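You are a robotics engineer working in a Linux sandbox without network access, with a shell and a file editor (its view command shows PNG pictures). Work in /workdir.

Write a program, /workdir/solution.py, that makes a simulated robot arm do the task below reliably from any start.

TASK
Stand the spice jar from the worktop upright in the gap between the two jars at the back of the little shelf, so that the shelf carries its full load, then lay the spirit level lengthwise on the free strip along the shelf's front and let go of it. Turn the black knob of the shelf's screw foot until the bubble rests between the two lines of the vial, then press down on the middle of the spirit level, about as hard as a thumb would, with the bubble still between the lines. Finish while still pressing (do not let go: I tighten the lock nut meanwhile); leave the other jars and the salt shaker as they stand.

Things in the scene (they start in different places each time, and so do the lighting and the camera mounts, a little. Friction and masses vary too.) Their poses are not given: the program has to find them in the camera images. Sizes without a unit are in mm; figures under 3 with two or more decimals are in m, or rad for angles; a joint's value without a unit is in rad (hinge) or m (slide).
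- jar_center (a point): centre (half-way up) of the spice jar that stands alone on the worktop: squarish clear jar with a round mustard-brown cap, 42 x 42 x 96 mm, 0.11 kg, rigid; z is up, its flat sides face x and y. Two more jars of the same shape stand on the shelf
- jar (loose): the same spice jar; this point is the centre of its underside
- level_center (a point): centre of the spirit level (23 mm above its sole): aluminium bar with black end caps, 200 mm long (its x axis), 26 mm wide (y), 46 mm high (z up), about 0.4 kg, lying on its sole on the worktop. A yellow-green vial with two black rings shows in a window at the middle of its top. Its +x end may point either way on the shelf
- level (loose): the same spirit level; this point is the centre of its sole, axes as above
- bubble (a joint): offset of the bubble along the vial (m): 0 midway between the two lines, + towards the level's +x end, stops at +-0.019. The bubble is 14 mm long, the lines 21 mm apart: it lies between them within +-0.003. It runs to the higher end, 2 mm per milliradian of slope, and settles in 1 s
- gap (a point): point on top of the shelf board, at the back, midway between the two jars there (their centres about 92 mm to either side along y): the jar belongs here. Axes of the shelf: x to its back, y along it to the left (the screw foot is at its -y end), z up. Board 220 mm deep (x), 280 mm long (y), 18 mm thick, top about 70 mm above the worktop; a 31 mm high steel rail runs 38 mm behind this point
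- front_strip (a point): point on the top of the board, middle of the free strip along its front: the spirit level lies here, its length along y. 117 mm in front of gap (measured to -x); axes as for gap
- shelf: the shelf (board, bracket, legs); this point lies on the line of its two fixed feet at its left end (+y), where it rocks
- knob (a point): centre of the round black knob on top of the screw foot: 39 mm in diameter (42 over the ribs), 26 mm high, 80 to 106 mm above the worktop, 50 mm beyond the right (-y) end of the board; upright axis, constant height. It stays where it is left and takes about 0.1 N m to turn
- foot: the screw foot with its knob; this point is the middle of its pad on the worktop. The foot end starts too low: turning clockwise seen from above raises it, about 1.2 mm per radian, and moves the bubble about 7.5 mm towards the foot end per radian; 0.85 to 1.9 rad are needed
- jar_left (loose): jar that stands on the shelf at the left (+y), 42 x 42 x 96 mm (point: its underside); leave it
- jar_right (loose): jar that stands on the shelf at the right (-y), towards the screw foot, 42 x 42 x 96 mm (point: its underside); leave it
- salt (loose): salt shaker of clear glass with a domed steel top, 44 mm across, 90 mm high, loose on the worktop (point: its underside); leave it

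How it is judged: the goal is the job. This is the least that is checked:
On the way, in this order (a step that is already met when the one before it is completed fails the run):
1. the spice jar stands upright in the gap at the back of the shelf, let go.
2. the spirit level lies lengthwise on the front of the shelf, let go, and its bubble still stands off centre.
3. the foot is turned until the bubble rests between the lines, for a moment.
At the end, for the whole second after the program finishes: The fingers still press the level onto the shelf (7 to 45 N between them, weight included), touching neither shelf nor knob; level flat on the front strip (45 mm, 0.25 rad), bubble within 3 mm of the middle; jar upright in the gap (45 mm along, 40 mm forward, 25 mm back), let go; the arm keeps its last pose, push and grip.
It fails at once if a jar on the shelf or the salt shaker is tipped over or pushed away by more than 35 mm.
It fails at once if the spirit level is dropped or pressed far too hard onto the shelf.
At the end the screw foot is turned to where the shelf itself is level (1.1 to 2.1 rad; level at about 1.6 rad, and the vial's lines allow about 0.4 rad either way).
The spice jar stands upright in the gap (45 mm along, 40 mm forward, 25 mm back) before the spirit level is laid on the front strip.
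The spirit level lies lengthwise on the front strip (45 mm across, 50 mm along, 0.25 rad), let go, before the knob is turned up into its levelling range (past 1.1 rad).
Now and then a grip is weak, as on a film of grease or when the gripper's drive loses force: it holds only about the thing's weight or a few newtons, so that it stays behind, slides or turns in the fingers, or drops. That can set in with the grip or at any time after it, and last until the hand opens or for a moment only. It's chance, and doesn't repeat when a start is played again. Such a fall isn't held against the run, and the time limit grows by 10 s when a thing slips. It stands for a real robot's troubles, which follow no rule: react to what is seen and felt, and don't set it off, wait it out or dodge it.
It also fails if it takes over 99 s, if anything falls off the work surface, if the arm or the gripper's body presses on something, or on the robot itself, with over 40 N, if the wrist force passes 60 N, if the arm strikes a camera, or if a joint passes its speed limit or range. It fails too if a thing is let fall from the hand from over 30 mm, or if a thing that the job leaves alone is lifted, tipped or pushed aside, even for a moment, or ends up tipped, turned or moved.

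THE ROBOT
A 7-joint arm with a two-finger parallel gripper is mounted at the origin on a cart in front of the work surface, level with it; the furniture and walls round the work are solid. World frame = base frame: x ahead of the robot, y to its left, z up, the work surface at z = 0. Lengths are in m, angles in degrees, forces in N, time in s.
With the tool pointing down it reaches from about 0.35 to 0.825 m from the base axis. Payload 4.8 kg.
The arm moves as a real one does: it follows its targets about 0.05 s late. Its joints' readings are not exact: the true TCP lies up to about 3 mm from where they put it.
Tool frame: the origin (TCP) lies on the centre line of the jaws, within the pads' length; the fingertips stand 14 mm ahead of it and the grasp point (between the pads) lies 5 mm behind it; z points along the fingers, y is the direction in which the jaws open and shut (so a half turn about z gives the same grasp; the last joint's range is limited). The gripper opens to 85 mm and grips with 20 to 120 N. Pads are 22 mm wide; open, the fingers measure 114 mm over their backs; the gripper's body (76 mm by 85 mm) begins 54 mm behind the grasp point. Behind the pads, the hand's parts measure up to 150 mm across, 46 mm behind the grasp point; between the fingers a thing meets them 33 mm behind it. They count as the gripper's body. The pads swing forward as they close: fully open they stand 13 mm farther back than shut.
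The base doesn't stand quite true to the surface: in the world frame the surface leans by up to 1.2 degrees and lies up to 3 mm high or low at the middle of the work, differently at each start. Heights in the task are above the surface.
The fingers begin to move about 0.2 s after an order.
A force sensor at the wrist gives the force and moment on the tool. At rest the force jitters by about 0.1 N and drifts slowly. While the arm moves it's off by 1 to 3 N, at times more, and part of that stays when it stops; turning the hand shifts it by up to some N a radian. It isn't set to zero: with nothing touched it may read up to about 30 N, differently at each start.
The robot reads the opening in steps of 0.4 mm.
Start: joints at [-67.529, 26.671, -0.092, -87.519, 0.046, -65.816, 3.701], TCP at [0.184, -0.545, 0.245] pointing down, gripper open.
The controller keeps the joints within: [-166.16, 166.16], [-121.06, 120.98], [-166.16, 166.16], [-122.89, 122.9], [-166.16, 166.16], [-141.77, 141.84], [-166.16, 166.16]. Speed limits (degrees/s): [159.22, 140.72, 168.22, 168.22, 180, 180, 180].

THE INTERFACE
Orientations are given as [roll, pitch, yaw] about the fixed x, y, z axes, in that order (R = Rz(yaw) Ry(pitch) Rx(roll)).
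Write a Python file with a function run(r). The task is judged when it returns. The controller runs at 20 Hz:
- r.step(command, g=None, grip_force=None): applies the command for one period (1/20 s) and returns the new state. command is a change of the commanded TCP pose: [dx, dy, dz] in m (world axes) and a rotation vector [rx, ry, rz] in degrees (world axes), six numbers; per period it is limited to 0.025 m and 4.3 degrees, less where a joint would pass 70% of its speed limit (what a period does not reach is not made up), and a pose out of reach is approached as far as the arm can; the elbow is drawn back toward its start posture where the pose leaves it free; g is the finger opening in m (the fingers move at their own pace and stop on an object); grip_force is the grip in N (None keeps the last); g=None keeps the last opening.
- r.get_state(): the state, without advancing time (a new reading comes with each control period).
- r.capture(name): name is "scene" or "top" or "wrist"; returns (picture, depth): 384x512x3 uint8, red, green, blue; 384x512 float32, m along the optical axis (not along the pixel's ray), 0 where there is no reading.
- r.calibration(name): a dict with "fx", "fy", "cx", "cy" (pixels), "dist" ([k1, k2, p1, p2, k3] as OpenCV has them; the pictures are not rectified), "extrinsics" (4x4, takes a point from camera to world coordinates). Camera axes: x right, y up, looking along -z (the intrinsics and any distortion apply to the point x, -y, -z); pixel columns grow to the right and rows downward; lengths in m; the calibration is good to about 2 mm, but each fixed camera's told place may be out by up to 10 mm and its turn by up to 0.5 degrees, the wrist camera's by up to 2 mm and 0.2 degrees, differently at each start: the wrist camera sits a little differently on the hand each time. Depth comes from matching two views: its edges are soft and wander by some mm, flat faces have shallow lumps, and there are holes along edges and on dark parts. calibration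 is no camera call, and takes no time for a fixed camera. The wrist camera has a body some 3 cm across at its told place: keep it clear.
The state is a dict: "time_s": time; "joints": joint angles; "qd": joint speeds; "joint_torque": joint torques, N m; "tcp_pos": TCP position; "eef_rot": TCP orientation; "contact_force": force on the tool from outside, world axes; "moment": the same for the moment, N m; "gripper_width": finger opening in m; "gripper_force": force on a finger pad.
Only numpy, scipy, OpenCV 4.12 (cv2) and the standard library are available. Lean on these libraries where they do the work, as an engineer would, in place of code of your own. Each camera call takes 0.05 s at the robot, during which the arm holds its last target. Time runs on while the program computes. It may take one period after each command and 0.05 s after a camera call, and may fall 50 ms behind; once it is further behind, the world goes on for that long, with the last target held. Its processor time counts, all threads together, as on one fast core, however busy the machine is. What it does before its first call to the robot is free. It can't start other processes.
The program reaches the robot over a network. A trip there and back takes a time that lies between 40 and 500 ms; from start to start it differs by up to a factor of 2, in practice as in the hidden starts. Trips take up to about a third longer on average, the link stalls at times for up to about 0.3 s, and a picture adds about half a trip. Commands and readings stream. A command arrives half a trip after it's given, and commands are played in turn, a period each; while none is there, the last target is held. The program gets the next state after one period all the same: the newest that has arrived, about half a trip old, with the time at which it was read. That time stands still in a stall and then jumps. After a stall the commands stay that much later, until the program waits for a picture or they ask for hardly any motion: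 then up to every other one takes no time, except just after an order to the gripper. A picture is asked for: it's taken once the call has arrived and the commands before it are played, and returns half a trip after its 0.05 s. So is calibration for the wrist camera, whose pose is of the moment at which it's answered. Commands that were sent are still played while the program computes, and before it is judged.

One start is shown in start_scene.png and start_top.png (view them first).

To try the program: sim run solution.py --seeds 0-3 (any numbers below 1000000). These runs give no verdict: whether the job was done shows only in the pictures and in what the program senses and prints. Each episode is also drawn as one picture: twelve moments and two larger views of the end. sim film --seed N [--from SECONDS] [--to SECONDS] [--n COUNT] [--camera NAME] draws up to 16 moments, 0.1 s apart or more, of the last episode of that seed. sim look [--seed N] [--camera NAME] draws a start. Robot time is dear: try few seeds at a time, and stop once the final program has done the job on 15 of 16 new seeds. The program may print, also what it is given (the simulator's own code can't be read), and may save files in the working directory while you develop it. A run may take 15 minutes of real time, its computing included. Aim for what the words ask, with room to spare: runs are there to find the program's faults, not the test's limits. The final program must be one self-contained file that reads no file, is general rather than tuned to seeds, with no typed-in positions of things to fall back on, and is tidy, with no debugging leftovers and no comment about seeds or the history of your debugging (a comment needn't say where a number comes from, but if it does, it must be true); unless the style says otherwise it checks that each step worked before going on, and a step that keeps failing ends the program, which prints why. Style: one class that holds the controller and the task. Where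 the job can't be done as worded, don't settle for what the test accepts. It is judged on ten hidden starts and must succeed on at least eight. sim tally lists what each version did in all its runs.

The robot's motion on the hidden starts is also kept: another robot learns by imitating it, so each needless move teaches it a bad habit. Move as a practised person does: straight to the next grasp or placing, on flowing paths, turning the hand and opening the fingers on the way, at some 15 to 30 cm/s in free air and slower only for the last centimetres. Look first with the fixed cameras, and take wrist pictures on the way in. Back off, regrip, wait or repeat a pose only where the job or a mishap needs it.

View /workdir/start_scene.png

View /workdir/start_top.png

```bash
cd /workdir; ls -la; sim --help; sim run --help; sim look --help; sim film --help; nproc; python3 -c "import cv2,scipy,numpy;print(cv2.__version__,scipy.__version__,numpy.__version__)"; python3 -c "import matplotlib"
```

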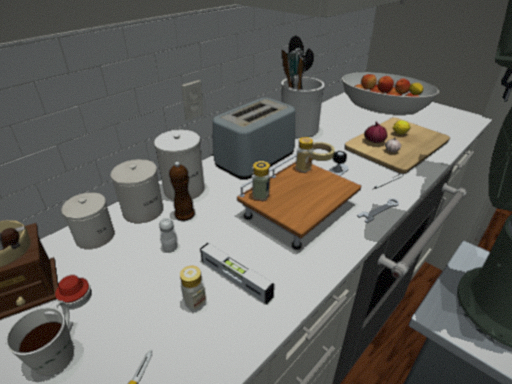

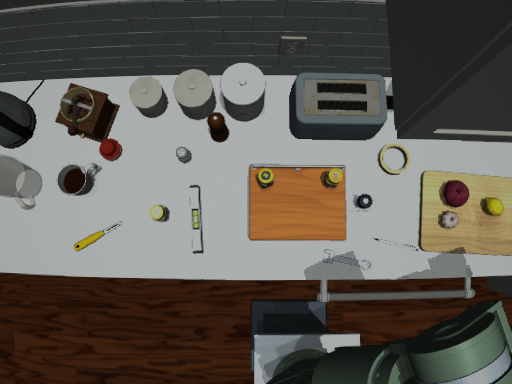

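```text
total 552
drwxr-xr-x  3 agent agent   4096 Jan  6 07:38 .
drwxr-xr-x 23 root  root    4096 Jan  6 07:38 ..
drwxr-xr-x  2 agent agent   4096 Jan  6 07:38 pics
-rw-r--r--  1 agent agent 334853 Jan  1  1970 start_scene.png
-rw-r--r--  1 agent agent 216863 Jan  1  1970 start_top.png
usage: sim [-h] {run,look,film,tally} ...

positional arguments:
  {run,look,film,tally}

options:
  -h, --help            show this help message and exit
usage: sim run [-h] [--seeds SEEDS] [--film] program

positional arguments:
  program

options:
  -h, --help     show this help message and exit
  --seeds SEEDS
  --film
usage: sim look [-h] [--seed SEED] [--camera CAMERA]

options:
  -h, --help       show this help message and exit
  --seed SEED
  --camera CAMERA
usage: sim film [-h] [--seed SEED] [--from START] [--to STOP] [--n N]
                [--camera CAMERA]

options:
  -h, --help       show this help message and exit
  --seed SEED
  --from START
  --to STOP
  --n N
  --camera CAMERA
4
4.12.0 1.16.1 2.3.5
Traceback (most recent call last):
  File "<string>", line 1, in <module>
    import matplotlib
ModuleNotFoundError: No module named 'matplotlib'
```

```bash
cd /workdir; mkdir -p data; cat > grab.py <<'E'
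import numpy as np, pickle, os, time
def run(r):
    d={}
    d['s']=r.get_state()
    for n in ('top','scene','wrist'):
        d[n]=r.capture(n); d[n+'_cal']=r.calibration(n)
        print(n, r.get_state()['time_s'])
    k=len(os.listdir('/workdir/data'))
    pickle.dump(d,open('/workdir/data/g%d.pkl'%k,'wb'))
    if k==0:
        print(d['s'])
        for n in ('top','scene','wrist'): print(d[n+'_cal'])
E
sim run grab.py --seeds 0-0; ls data pics; sim look --seed 1; sim look --seed 2 --camera top; ls pics
```

```text
seed 0: ran (1.81 s)
  peaks (forces smoothed over 0.04 s; joint_speed as a share of its limit): {'wrist_N': 0.02, 'joint_speed': 0.0}
  printed:
    top 0.1167
    scene 0.2583
    wrist 0.4833
    {'time_s': 0.0, 'joints': array([-6.75288433e+01,  2.67119807e+01, -8.66239599e-02, -8.75588353e+01,
            4.93937628e-02, -6.58169300e+01,  3.70214607e+00]), 'qd': array([-0.04634599, -0.02051565, -0.02849861, -0.00051913,  0.00946049,
            0.07898606,  0.0268643 ]), 'joint_torque': array([-5.15472549e-01, -9.61256663e+01, -4.61852494e+00,  3.82313930e+01,
           -1.22894578e+00,  3.38039182e-02,  1.94044622e-02]), 'tcp_pos': array([ 0.18395601, -0.54428612,  0.24459799]), 'eef_rot': array([-1.79999583e+02,  8.79241335e-02, -7.13264890e+01]), 'contact_force': array([  5.65477535,  10.95568952, -18.35634262]), 'moment': array([ 0.36299155, -0.01707031,  0.09901989]), 'gripper_force': 0.0, 'gripper_width': 0.08547}
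    {'fx': 466.933866653315, 'fy': 466.933866653315, 'cx': 253.8256093754158, 'cy': 193.22807876491476, 'dist': array([-0.19763744,  0.        ,  0.        ,  0.        ,  0.        ]), 'extrinsics': array([[-2.15808855e-04,  9.89796121e-01, -1.42490671e-01,
             4.02873831e-01],
           [-9.99956505e-01, -1.54221450e-03, -9.19834576e-03,
             1.65585747e-01],
           [-9.32423814e-03,  1.42482488e-01,  9.89753403e-01,
             1.38831563e+00],
           [ 0.00000000e+00,  0.00000000e+00,  0.00000000e+00,
             1.00000000e+00]])}
    {'fx': 358.04299495865394, 'fy': 358.04299495865394, 'cx': 260.935915300436, 'cy': 197.70593845510706, 'dist': array([-0.03210592,  0.        ,  0.        ,  0.        ,  0.        ]), 'extrinsics': array([[-0.77159499,  0.3722181 , -0.51584382,  0.10310132],
           [-0.63548989, -0.48696737,  0.59917893,  0.66851806],
           [-0.02817387,  0.79013699,  0.61228242,  0.61758056],
           [ 0.        ,  0.        ,  0.        ,  1.        ]])}
    {'fx': 345.8095900130285, 'fy': 345.8095900130285, 'cx': 248.43039947083506, 'cy': 192.83009778089604, 'dist': array([-0.00956088,  0.        ,  0.        ,  0.        ,  0.        ]), 'extrinsics': array([[-0.94740373,  0.30690357,  0.09075441,  0.19631115],
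           [-0.32003328, -0.90653773, -0.27525995, -0.6182548 ],
           [-0.00220596, -0.28982673,  0.95707659,  0.3734246 ],
           [ 0.        ,  0.        ,  0.        ,  1.        ]])}
1 run
data:
g0.pkl

pics:
picture: /workdir/pics/look_1.png
picture: /workdir/pics/look_2.png
look_1.png
look_2.png
```

```bash
cd /workdir; sim run grab.py --seeds 1-7 | grep -v '^ *$' | grep -E 'seed|top|wrist '; cat > viz.py <<'E'
import pickle,cv2,numpy as np,sys
def cloud(dep,c):
    v,u=np.mgrid[:384,:512]
    K=np.array([[c['fx'],0,c['cx']],[0,c['fy'],c['cy']],[0,0,1]])
    n=cv2.undistortPoints(np.stack([u,v],-1).reshape(-1,1,2).astype(float),K,np.array(c['dist'])).reshape(384,512,2)
    P=np.stack([n[...,0]*dep,-n[...,1]*dep,-dep],-1)
    T=c['extrinsics'];return P@T[:3,:3].T+T[:3,3]
def hm(P,dep,lo=-.02,hi=.14):
    h=cv2.applyColorMap((np.clip((P[...,2]-lo)/(hi-lo),0,1)*255).astype(np.uint8),cv2.COLORMAP_TURBO);h[dep==0]=0;return h
if __name__=='__main__':
    D=[pickle.load(open(f'data/g{k}.pkl','rb')) for k in range(8)]
    for n in('top','scene'):
        cv2.imwrite(f'pics/all_{n}.png',np.vstack([np.hstack([D[i*3+j if i*3+j<8 else 0][n][0][...,::-1] for j in range(3)]) for i in range(3)]))
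    d=D[0];rows=[]
    for n in('top','scene'):
        im,dep=d[n];P=cloud(dep,d[n+'_cal'])
        rows.append(np.hstack([im[...,::-1],hm(P,dep)]))
    cv2.imwrite('pics/a.png',cv2.resize(np.vstack(rows),None,fx=2,fy=2,interpolation=cv2.INTER_NEAREST))
    cv2.imwrite('pics/w.png',d['wrist'][0][...,::-1])
E
python3 viz.py
```

View /workdir/pics/all_top.png

View /workdir/pics/a.png

View /workdir/pics/all_scene.png

View /workdir/pics/w.png

```text
seed 1: ran (2.12 s)
    top 0.1667
    wrist 0.7583
seed 2: ran (2.03 s)
    top 0.1583
    wrist 0.6833
seed 3: ran (1.88 s)
    top 0.1333
    wrist 0.5417
seed 4: ran (1.89 s)
    top 0.1417
    wrist 0.55
seed 5: ran (2.03 s)
    top 0.1583
    wrist 0.6833
seed 6: ran (1.83 s)
    top 0.1167
    wrist 0.5
seed 7: ran (2.0 s)
    top 0.15
    wrist 0.65
```

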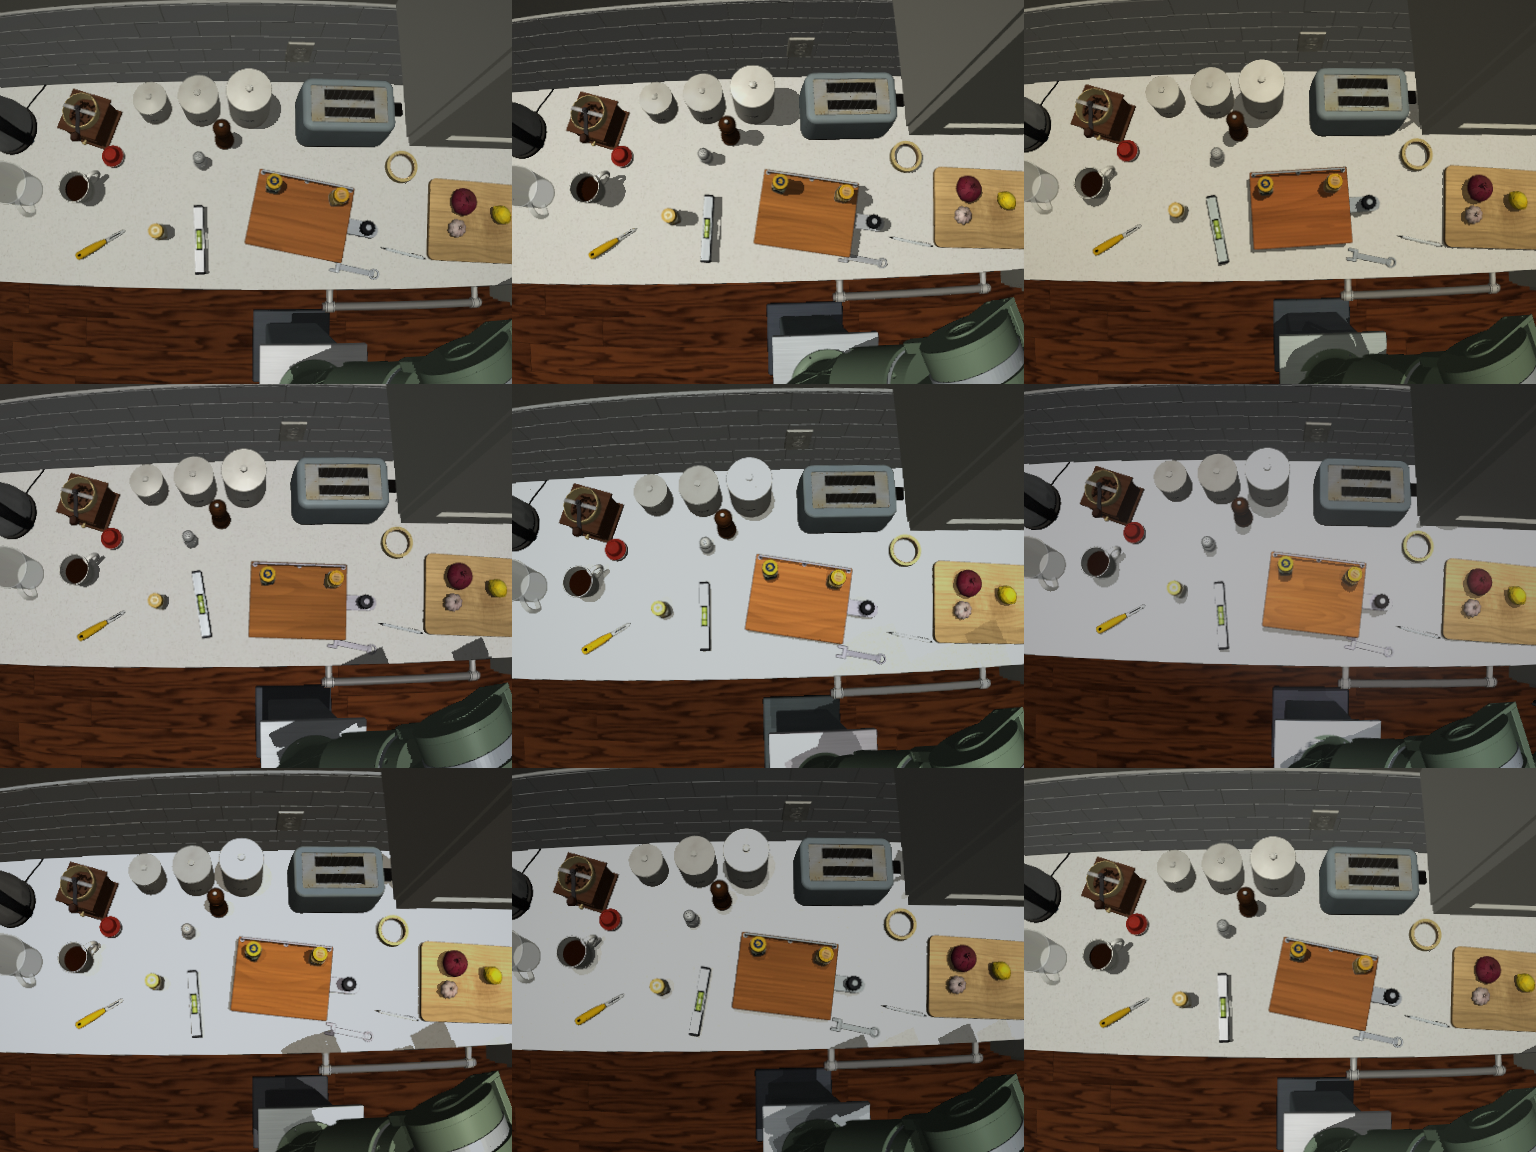

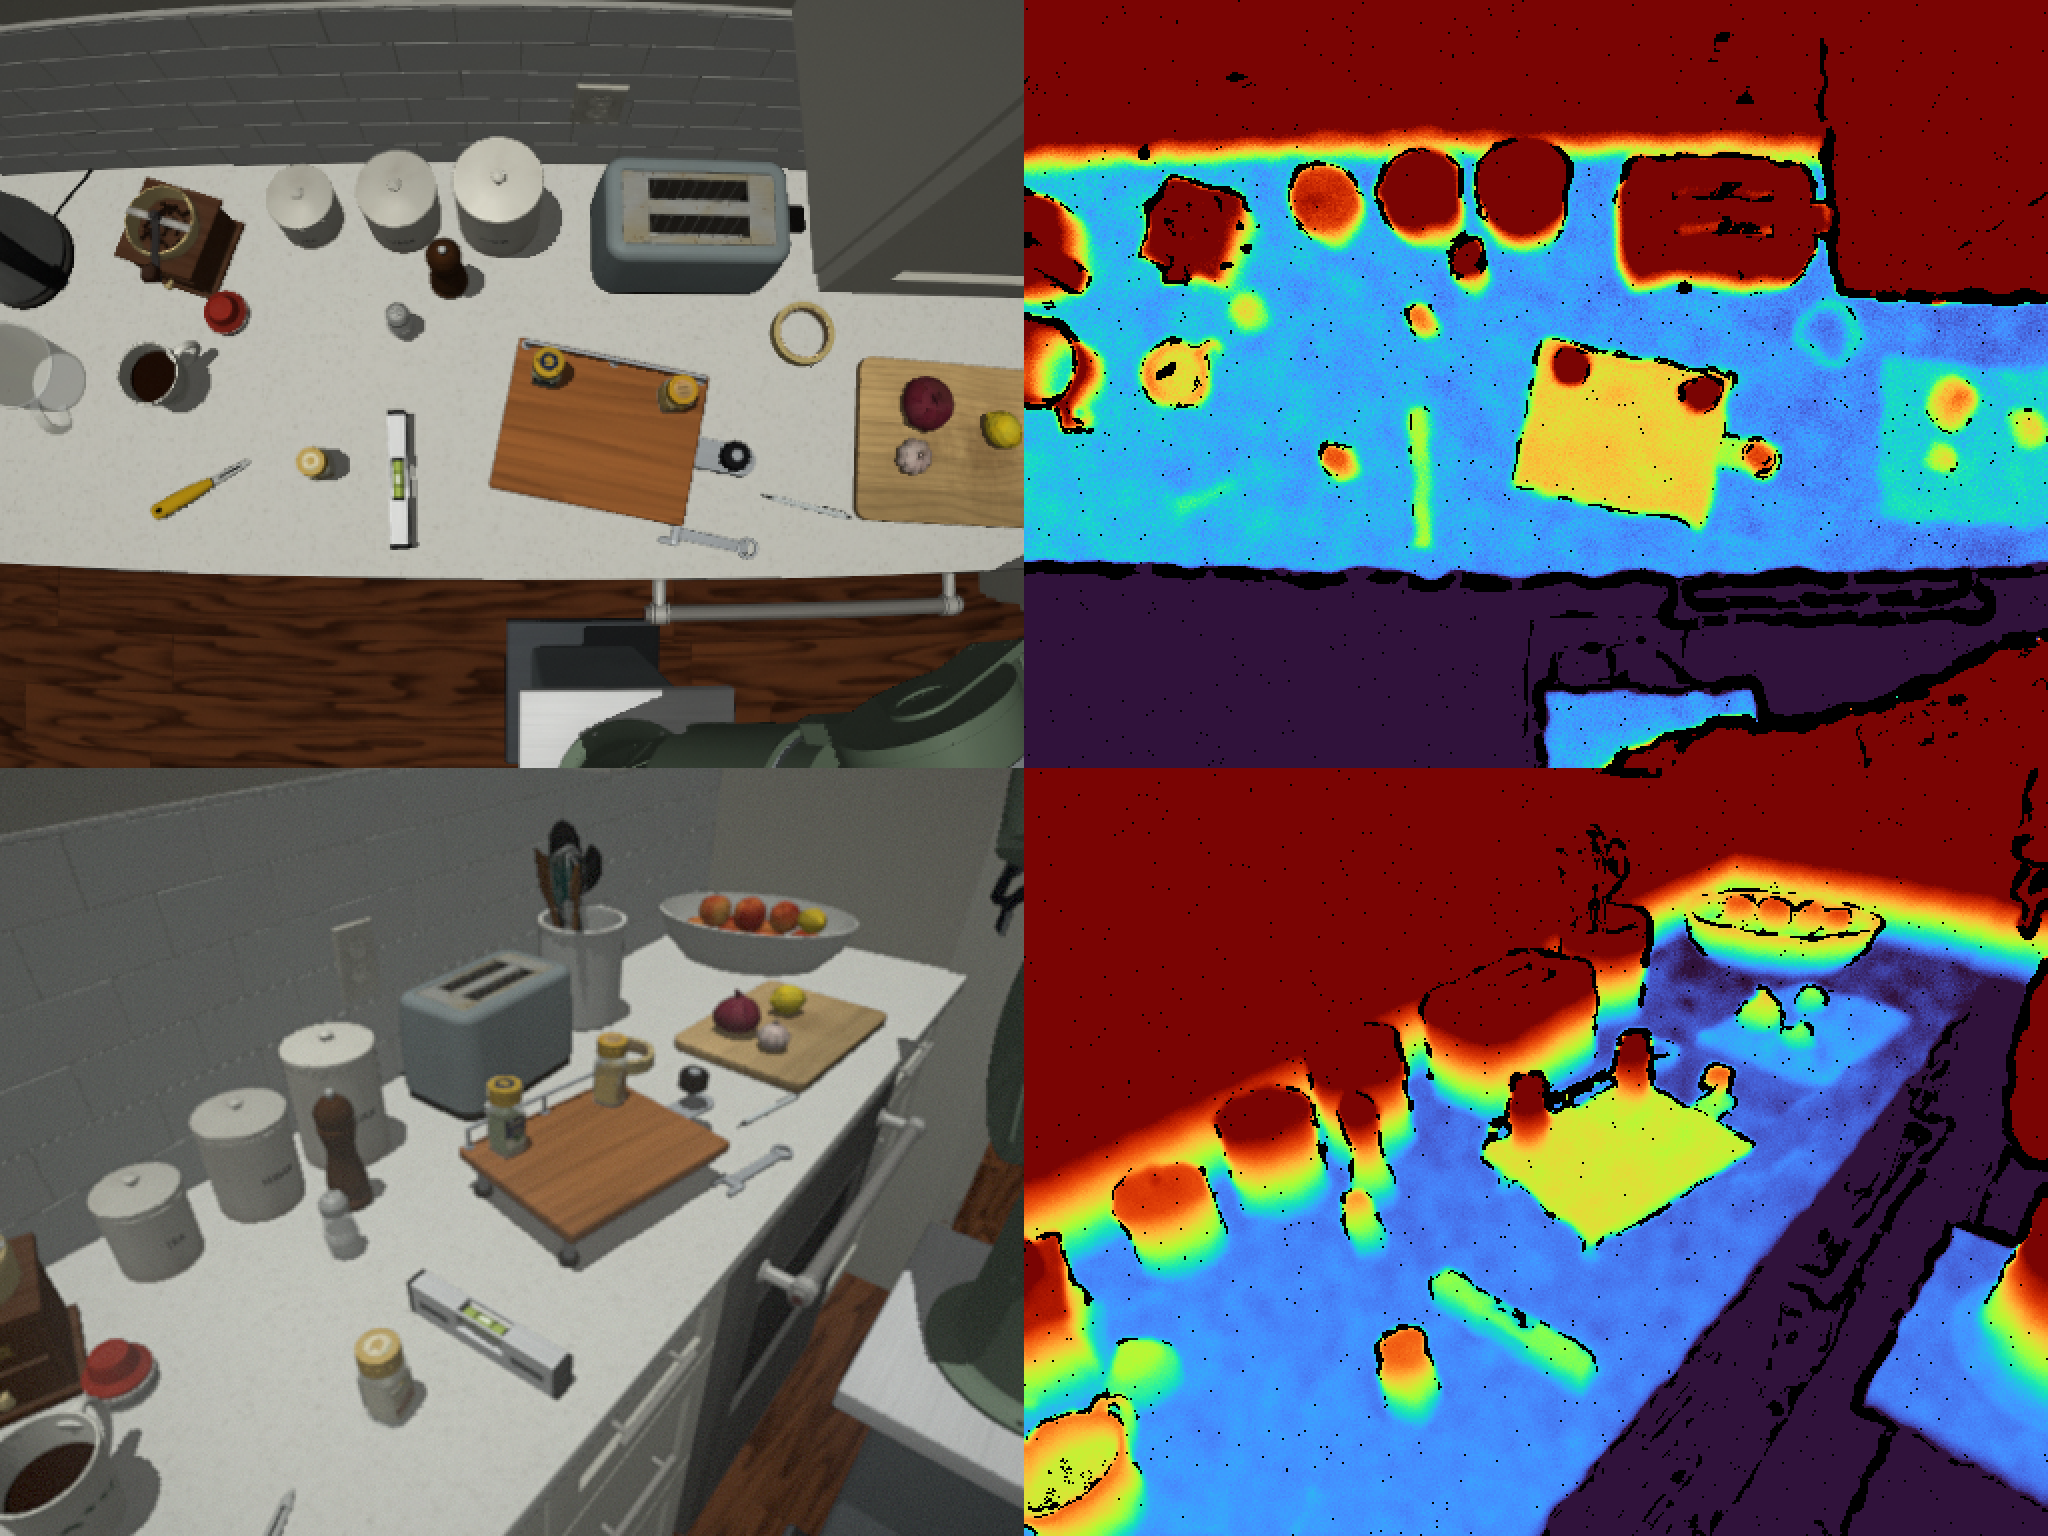

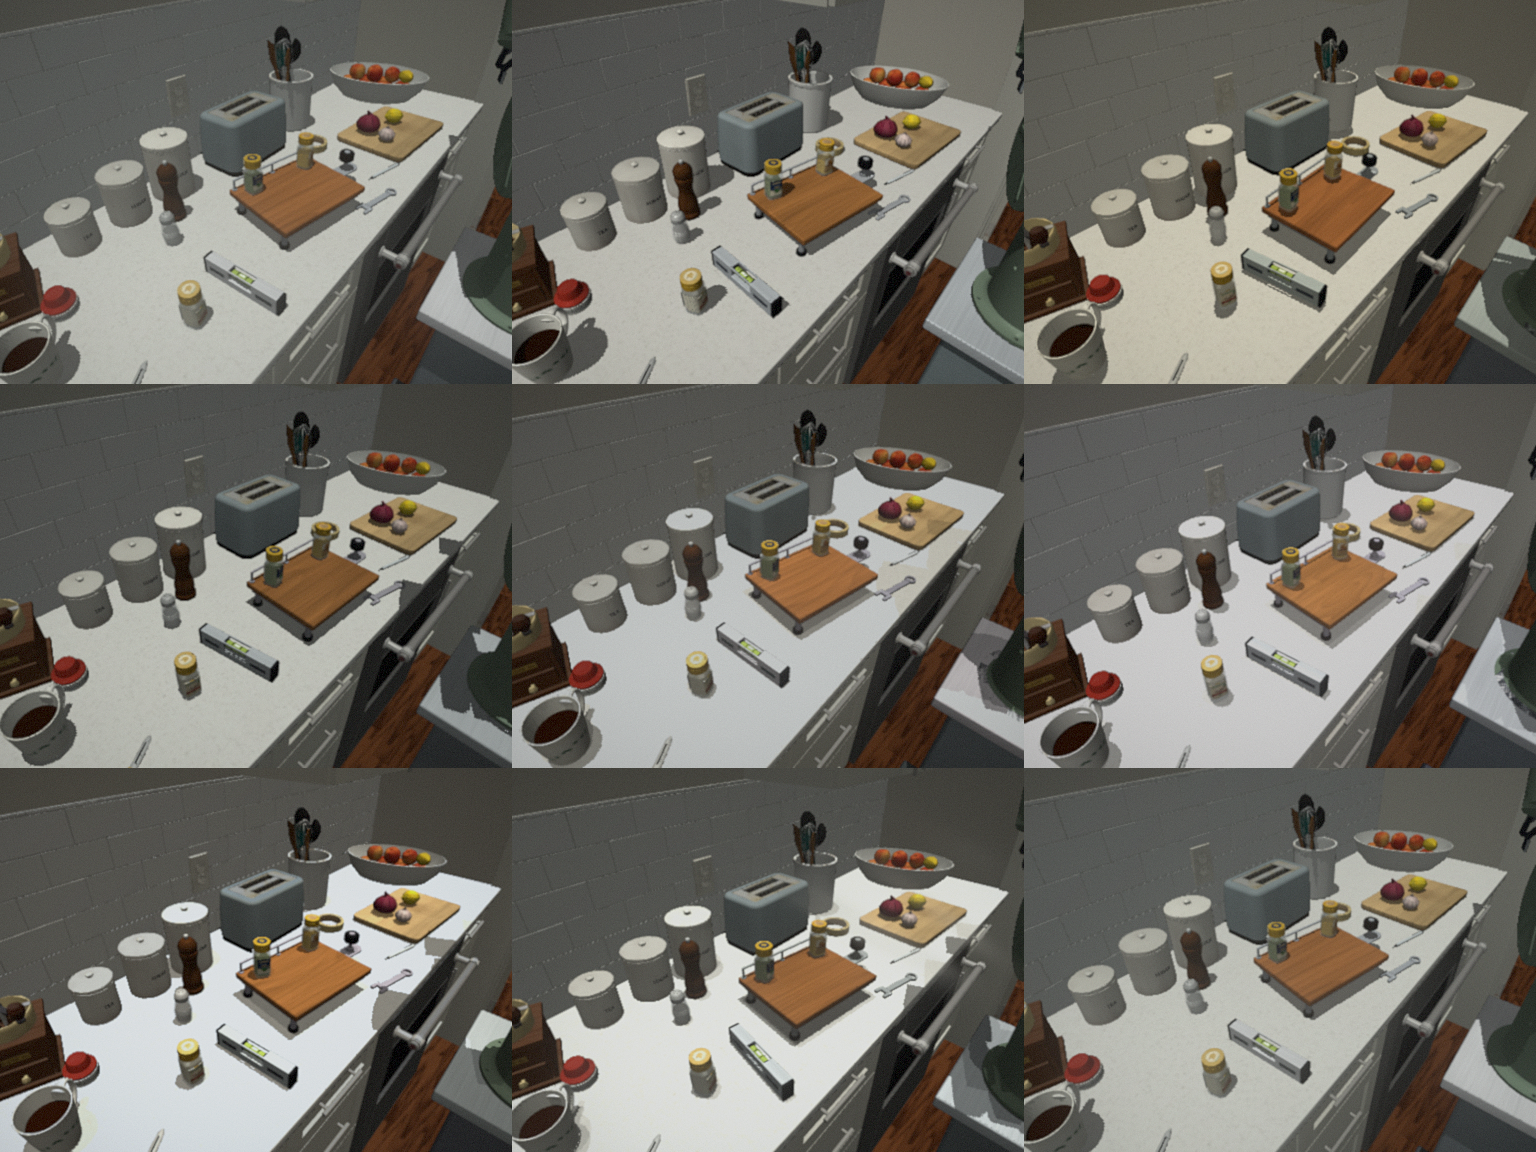

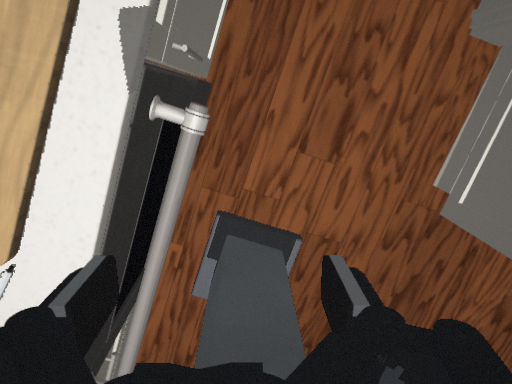

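```bash
cd /workdir; cat > t1.py <<'E'
from viz import *
from scipy import ndimage as ni
for k in range(8):
    d=pickle.load(open(f'data/g{k}.pkl','rb'))
    for n in ('top','scene'):
        im,dep=d[n];P=cloud(dep,d[n+'_cal'])
        m=(dep>0)&(abs(P[...,2])<.04)&(P[...,0]>.3)&(P[...,0]<.8)&(abs(P[...,1]-.15)<.55)
        Q=P[m];A=np.c_[Q[:,:2]-[.5,.15],np.ones(len(Q))];w=np.ones(len(Q),bool)
        for t in(.02,.01,.006,.005,.005):
            c=np.linalg.lstsq(A[w],Q[w,2],rcond=None)[0];w=abs(A@c-Q[:,2])<t
        print(k,n,np.round(np.degrees(c[:2]),2),round(c[2],4),np.std((A@c-Q[:,2])[w]).round(4))
        if n=='top':
            h=P[...,2]-(P[...,:2]-[.5,.15])@c[:2]-c[2]
            hsv=cv2.cvtColor(im,cv2.COLOR_RGB2HSV)
            if k<2:
                L,N=ni.label((h>.025)&(dep>0))
                for i in range(1,N+1):
                    q=L==i
                    if q.sum()>30:
                        top=q&(h>np.percentile(h[q],70))
                        print('   ',q.sum(),np.percentile(P[q][:,0],[1,99]).round(3),np.percentile(P[q][:,1],[1,99]).round(3),np.percentile(h[q],[50,95]).round(3),np.median(hsv[top],0))
                q=(dep>0)&(h>.3)&(P[...,0]>.3)&(P[...,0]<.85)&(P[...,1]<0);print('cab',np.percentile(P[q],[1,99],axis=0))
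                q=(dep>0)&(abs(h)<.01)&(P[...,0]>.25)&(abs(P[...,1]-.3)<.2);print('table',np.percentile(P[q],[.5,99.5],axis=0))
E
python3 t1.py
```

```bash
cd /workdir; cat > explore.py <<'E'
import numpy as np, pickle
from scipy.spatial.transform import Rotation as Ro
def run(r):
    s=r.get_state(); p=s['tcp_pos'].copy(); R=Ro.from_euler('xyz',s['eef_rot'],degrees=True)
    log=[];shots=[]
    def go(q,yaw,T,pitch=0,roll=0):
        nonlocal p,R
        R1=Ro.from_euler('xyz',[180+roll,pitch,yaw],degrees=True); rv=(R1*R.inv()).as_rotvec(degrees=True); d=np.array(q)-p
        n=int(T*20);t=np.linspace(0,1,n+1);u=np.diff(t**3*(10-15*t+6*t*t))
        for a in u:
            p=p+d*a
            s=r.step(np.r_[d*a,rv*a]); log.append((p.copy(),s))
        R=R1
    def shot():
        im=r.capture('wrist'); s=r.get_state(); c=r.calibration('wrist'); s2=r.get_state()
        shots.append((im,c,s,s2,p.copy()))
    go([.45,-.2,.25],-30,2);shot()
    go([.5,0,.26],0,2);shot()
    go([.43,.44,.2],0,2.5);shot()
    go([.43,.44,.14],30,1.5);shot()
    go([.42,.32,.13],0,1.5);shot()
    go([.42,.32,.08],0,1);shot()
    go([.42,.32,.08],90,2);shot()
    go([.42,.32,.25],0,2,25,15)
    go([.44,-.2,.22],30,3);shot()
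    go([.44,-.2,.15],30,1);shot()
    pickle.dump((log,shots),open('/workdir/data/ex.pkl','wb'))
E
sim run explore.py --seeds 0-0; cat > t2.py <<'E'
from viz import *
from scipy.spatial.transform import Rotation as Ro
log,shots=pickle.load(open('data/ex.pkl','rb'))
ims=[];hs=[]
np.set_printoptions(precision=4,suppress=True,linewidth=200)
for (im,dep),c,s,s2,p in shots:
    R=Ro.from_euler('xyz',s2['eef_rot'],degrees=True).as_matrix();T=c['extrinsics']
    print(R.T@(T[:3,3]-s2['tcp_pos']),Ro.from_matrix(R.T@T[:3,:3]).as_euler('xyz',degrees=True),s['tcp_pos']-p,s2['tcp_pos']-p,s['time_s'],s2['time_s'],s2['contact_force'])
    ims.append(im[...,::-1]);hs.append(hm(cloud(dep,c),dep))
for n,a in(('w',ims),('wh',hs)):cv2.imwrite(f'pics/{n}.png',np.vstack([np.hstack(a[i*3:i*3+3]) for i in range(3)]))
E
python3 t2.py
```

View /workdir/pics/w.png

View /workdir/pics/wh.png

```text
0 top [-0.11  0.57] 0.0138 0.0026
    57627 [0.631 0.967] [-0.281  0.887] [0.334 0.807] [27. 23. 76.]
    2091 [0.725 0.886] [0.603 0.746] [0.129 0.168] [ 16. 102.  70.]
    1419 [0.729 0.889] [0.829 0.964] [0.129 0.209] [45. 15. 11.]
    325 [0.737 0.791] [0.243 0.293] [0.118 0.158] [ 12. 190.  52.]
    296 [0.685 0.741] [0.578 0.635] [0.042 0.06 ] [  3. 203. 135.]
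    197 [0.67  0.722] [0.316 0.353] [0.066 0.087] [ 36.  11. 135.]
    1292 [0.533 0.675] [0.817 0.931] [0.083 0.126] [ 30.   14.  144.5]
    7758 [0.411 0.645] [-0.152  0.191] [0.068 0.13 ] [ 13. 178. 137.]
    958 [0.567 0.666] [0.646 0.768] [0.06  0.076] [28. 22. 69.]
    688 [0.526 0.619] [-0.507 -0.411] [0.064 0.09 ] [175. 159.  82.]
    401 [0.497 0.566] [-0.616 -0.548] [0.051 0.072] [ 26. 215. 174.]
    575 [0.368 0.564] [0.325 0.359] [0.037 0.049] [ 40.   4. 214.]
    286 [0.454 0.518] [-0.47  -0.407] [0.045 0.066] [ 10.   48.5 143. ]
    270 [0.459 0.506] [0.429 0.481] [0.071 0.094] [ 22.  92. 193.]
    5956 [0.125 0.301] [-0.192  0.047] [0.757 0.822] [55. 47. 94.]
    32 [0.079 0.098] [0.003 0.042] [0.047 0.082] [54.5 45.  34. ]
cab [[ 0.62926299 -0.32211271  0.47482853]
 [ 0.84049058 -0.13857052  0.90660563]]
table [[0.33010763 0.10209707 0.00559166]
 [0.94521423 0.49814414 0.02525552]]
0 scene [-0.22  0.96] 0.004 0.0019
1 top [0.39 0.94] 0.0093 0.0026
    55844 [0.63  0.966] [-0.316  0.875] [0.343 0.847] [27. 30. 85.]
    1925 [0.732 0.892] [0.603 0.741] [0.128 0.165] [ 15. 106.  60.]
    1253 [0.73  0.869] [0.831 0.96 ] [0.119 0.209] [30.  19.5 11. ]
    248 [0.747 0.793] [0.247 0.291] [0.136 0.163] [ 12. 193.  54.]
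    56 [0.737 0.767] [0.268 0.296] [0.043 0.068] [ 12. 202.  25.]
    302 [0.683 0.743] [0.58  0.641] [0.042 0.057] [  3. 203. 147.]
    126 [0.679 0.712] [0.329 0.358] [0.064 0.082] [ 30.  14. 116.]
    666 [0.56  0.683] [0.874 0.938] [0.082 0.119] [ 27.  22. 128.]
    800 [0.568 0.667] [0.648 0.752] [0.062 0.075] [25. 27. 54.]
    7650 [0.4   0.629] [-0.15   0.201] [0.069 0.119] [ 14. 182. 148.]
    1058 [0.472 0.624] [-0.505 -0.398] [0.054 0.084] [175. 163.  89.]
    609 [0.526 0.65 ] [0.825 0.876] [0.086 0.125] [ 30.  10. 160.]
    440 [0.498 0.573] [-0.637 -0.551] [0.047 0.074] [ 26. 216. 191.]
    561 [0.39  0.579] [0.327 0.365] [0.038 0.049] [ 83.   6. 201.]
    164 [0.507 0.542] [0.427 0.486] [0.078 0.097] [ 23.  92. 212.]
    10013 [0.109 0.299] [-0.211  0.081] [0.769 0.832] [ 52.  48. 115.]
    49 [0.038 0.077] [0.078 0.119] [0.05  0.158] [ 53.  32. 130.]
cab [[ 0.62803944 -0.35805742  0.46951231]
 [ 0.83858284 -0.13867441  0.95253724]]
table [[0.33379944 0.10221572 0.00166951]
 [0.95065471 0.49833432 0.02396074]]
1 scene [0.34 1.17] -0.0129 0.002
2 top [-1.04  0.26] -0.002 0.0026
2 scene [-0.86  0.18] -0.0078 0.002
3 top [ 0.91 -0.01] 0.0062 0.0026
3 scene [1.37 0.01] -0.0014 0.0019
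4 top [-0.77 -0.21] -0.0097 0.0026
4 scene [-0.84 -0.3 ] 0.0081 0.0019
5 top [-0.65 -0.1 ] 0.0148 0.0026
5 scene [-0.55  0.17] 0.01 0.002
6 top [-0.16  0.98] -0.0092 0.0026
6 scene [0.03 0.66] -0.0027 0.0019
7 top [0.95 0.93] 0.0025 0.0026
7 scene [0.44 0.94] -0.0067 0.002
```

```text
seed 0: ran (21.87 s)
  peaks (forces smoothed over 0.04 s; joint_speed as a share of its limit): {'wrist_N': 0.99, 'joint_speed': 0.4}
seed 0 drawn, picture: /workdir/pics/film_9_0.png
1 run
[ 0.0738  0.012  -0.1289] [163.2389  -0.1264  90.0088] [-0.0003 -0.0007 -0.0006] [-0.0008 -0.0013 -0.0006] 2.1167 2.1833 [  3.9347  11.0458 -18.4837]
[ 0.0738  0.012  -0.1289] [163.2389  -0.1266  90.0075] [ 0.0004 -0.0021  0.001 ] [ 0.0004 -0.0022  0.0011] 4.3417 4.4083 [  3.1222  10.023  -18.7005]
[ 0.0738  0.012  -0.1289] [163.2392  -0.1263  90.0087] [ 0.002  -0.0015  0.0019] [ 0.0022 -0.0017  0.0019] 7.0583 7.125 [  3.1969   9.9126 -18.2535]
[ 0.0738  0.012  -0.1289] [163.238   -0.1246  90.013 ] [ 0.0023 -0.0016  0.0013] [ 0.0024 -0.0017  0.0013] 8.7833 8.85 [  2.6573   9.1779 -18.6471]
[ 0.0738  0.012  -0.1289] [163.2407  -0.1269  90.009 ] [-0.0001 -0.0005  0.0005] [-0.0001 -0.0006  0.0005] 10.55 10.6083 [  3.197   10.1159 -18.5069]
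[ 0.0738  0.012  -0.1289] [163.2397  -0.1266  90.0094] [-0.0003 -0.0014 -0.0007] [-0.0004 -0.0013 -0.0007] 11.7667 11.8333 [  3.2628   9.8519 -18.458 ]
[ 0.0738  0.012  -0.1289] [163.2386  -0.1267  90.0097] [-0.0017 -0.004   0.0014] [-0.0011 -0.0032  0.0017] 13.9917 14.0583 [  3.7776   7.8627 -18.071 ]
[ 0.0738  0.012  -0.1289] [163.2373  -0.1289  90.0095] [-0.0015 -0.0008 -0.0001] [-0.001  -0.001   0.0002] 19.2583 19.3333 [  2.6457   8.684  -18.8319]
[ 0.0738  0.012  -0.1289] [163.2397  -0.1265  90.0091] [-0.0005 -0.0003 -0.001 ] [-0.0005 -0.0003 -0.001 ] 20.475 20.5417 [  3.1498   8.6557 -18.1796]
```

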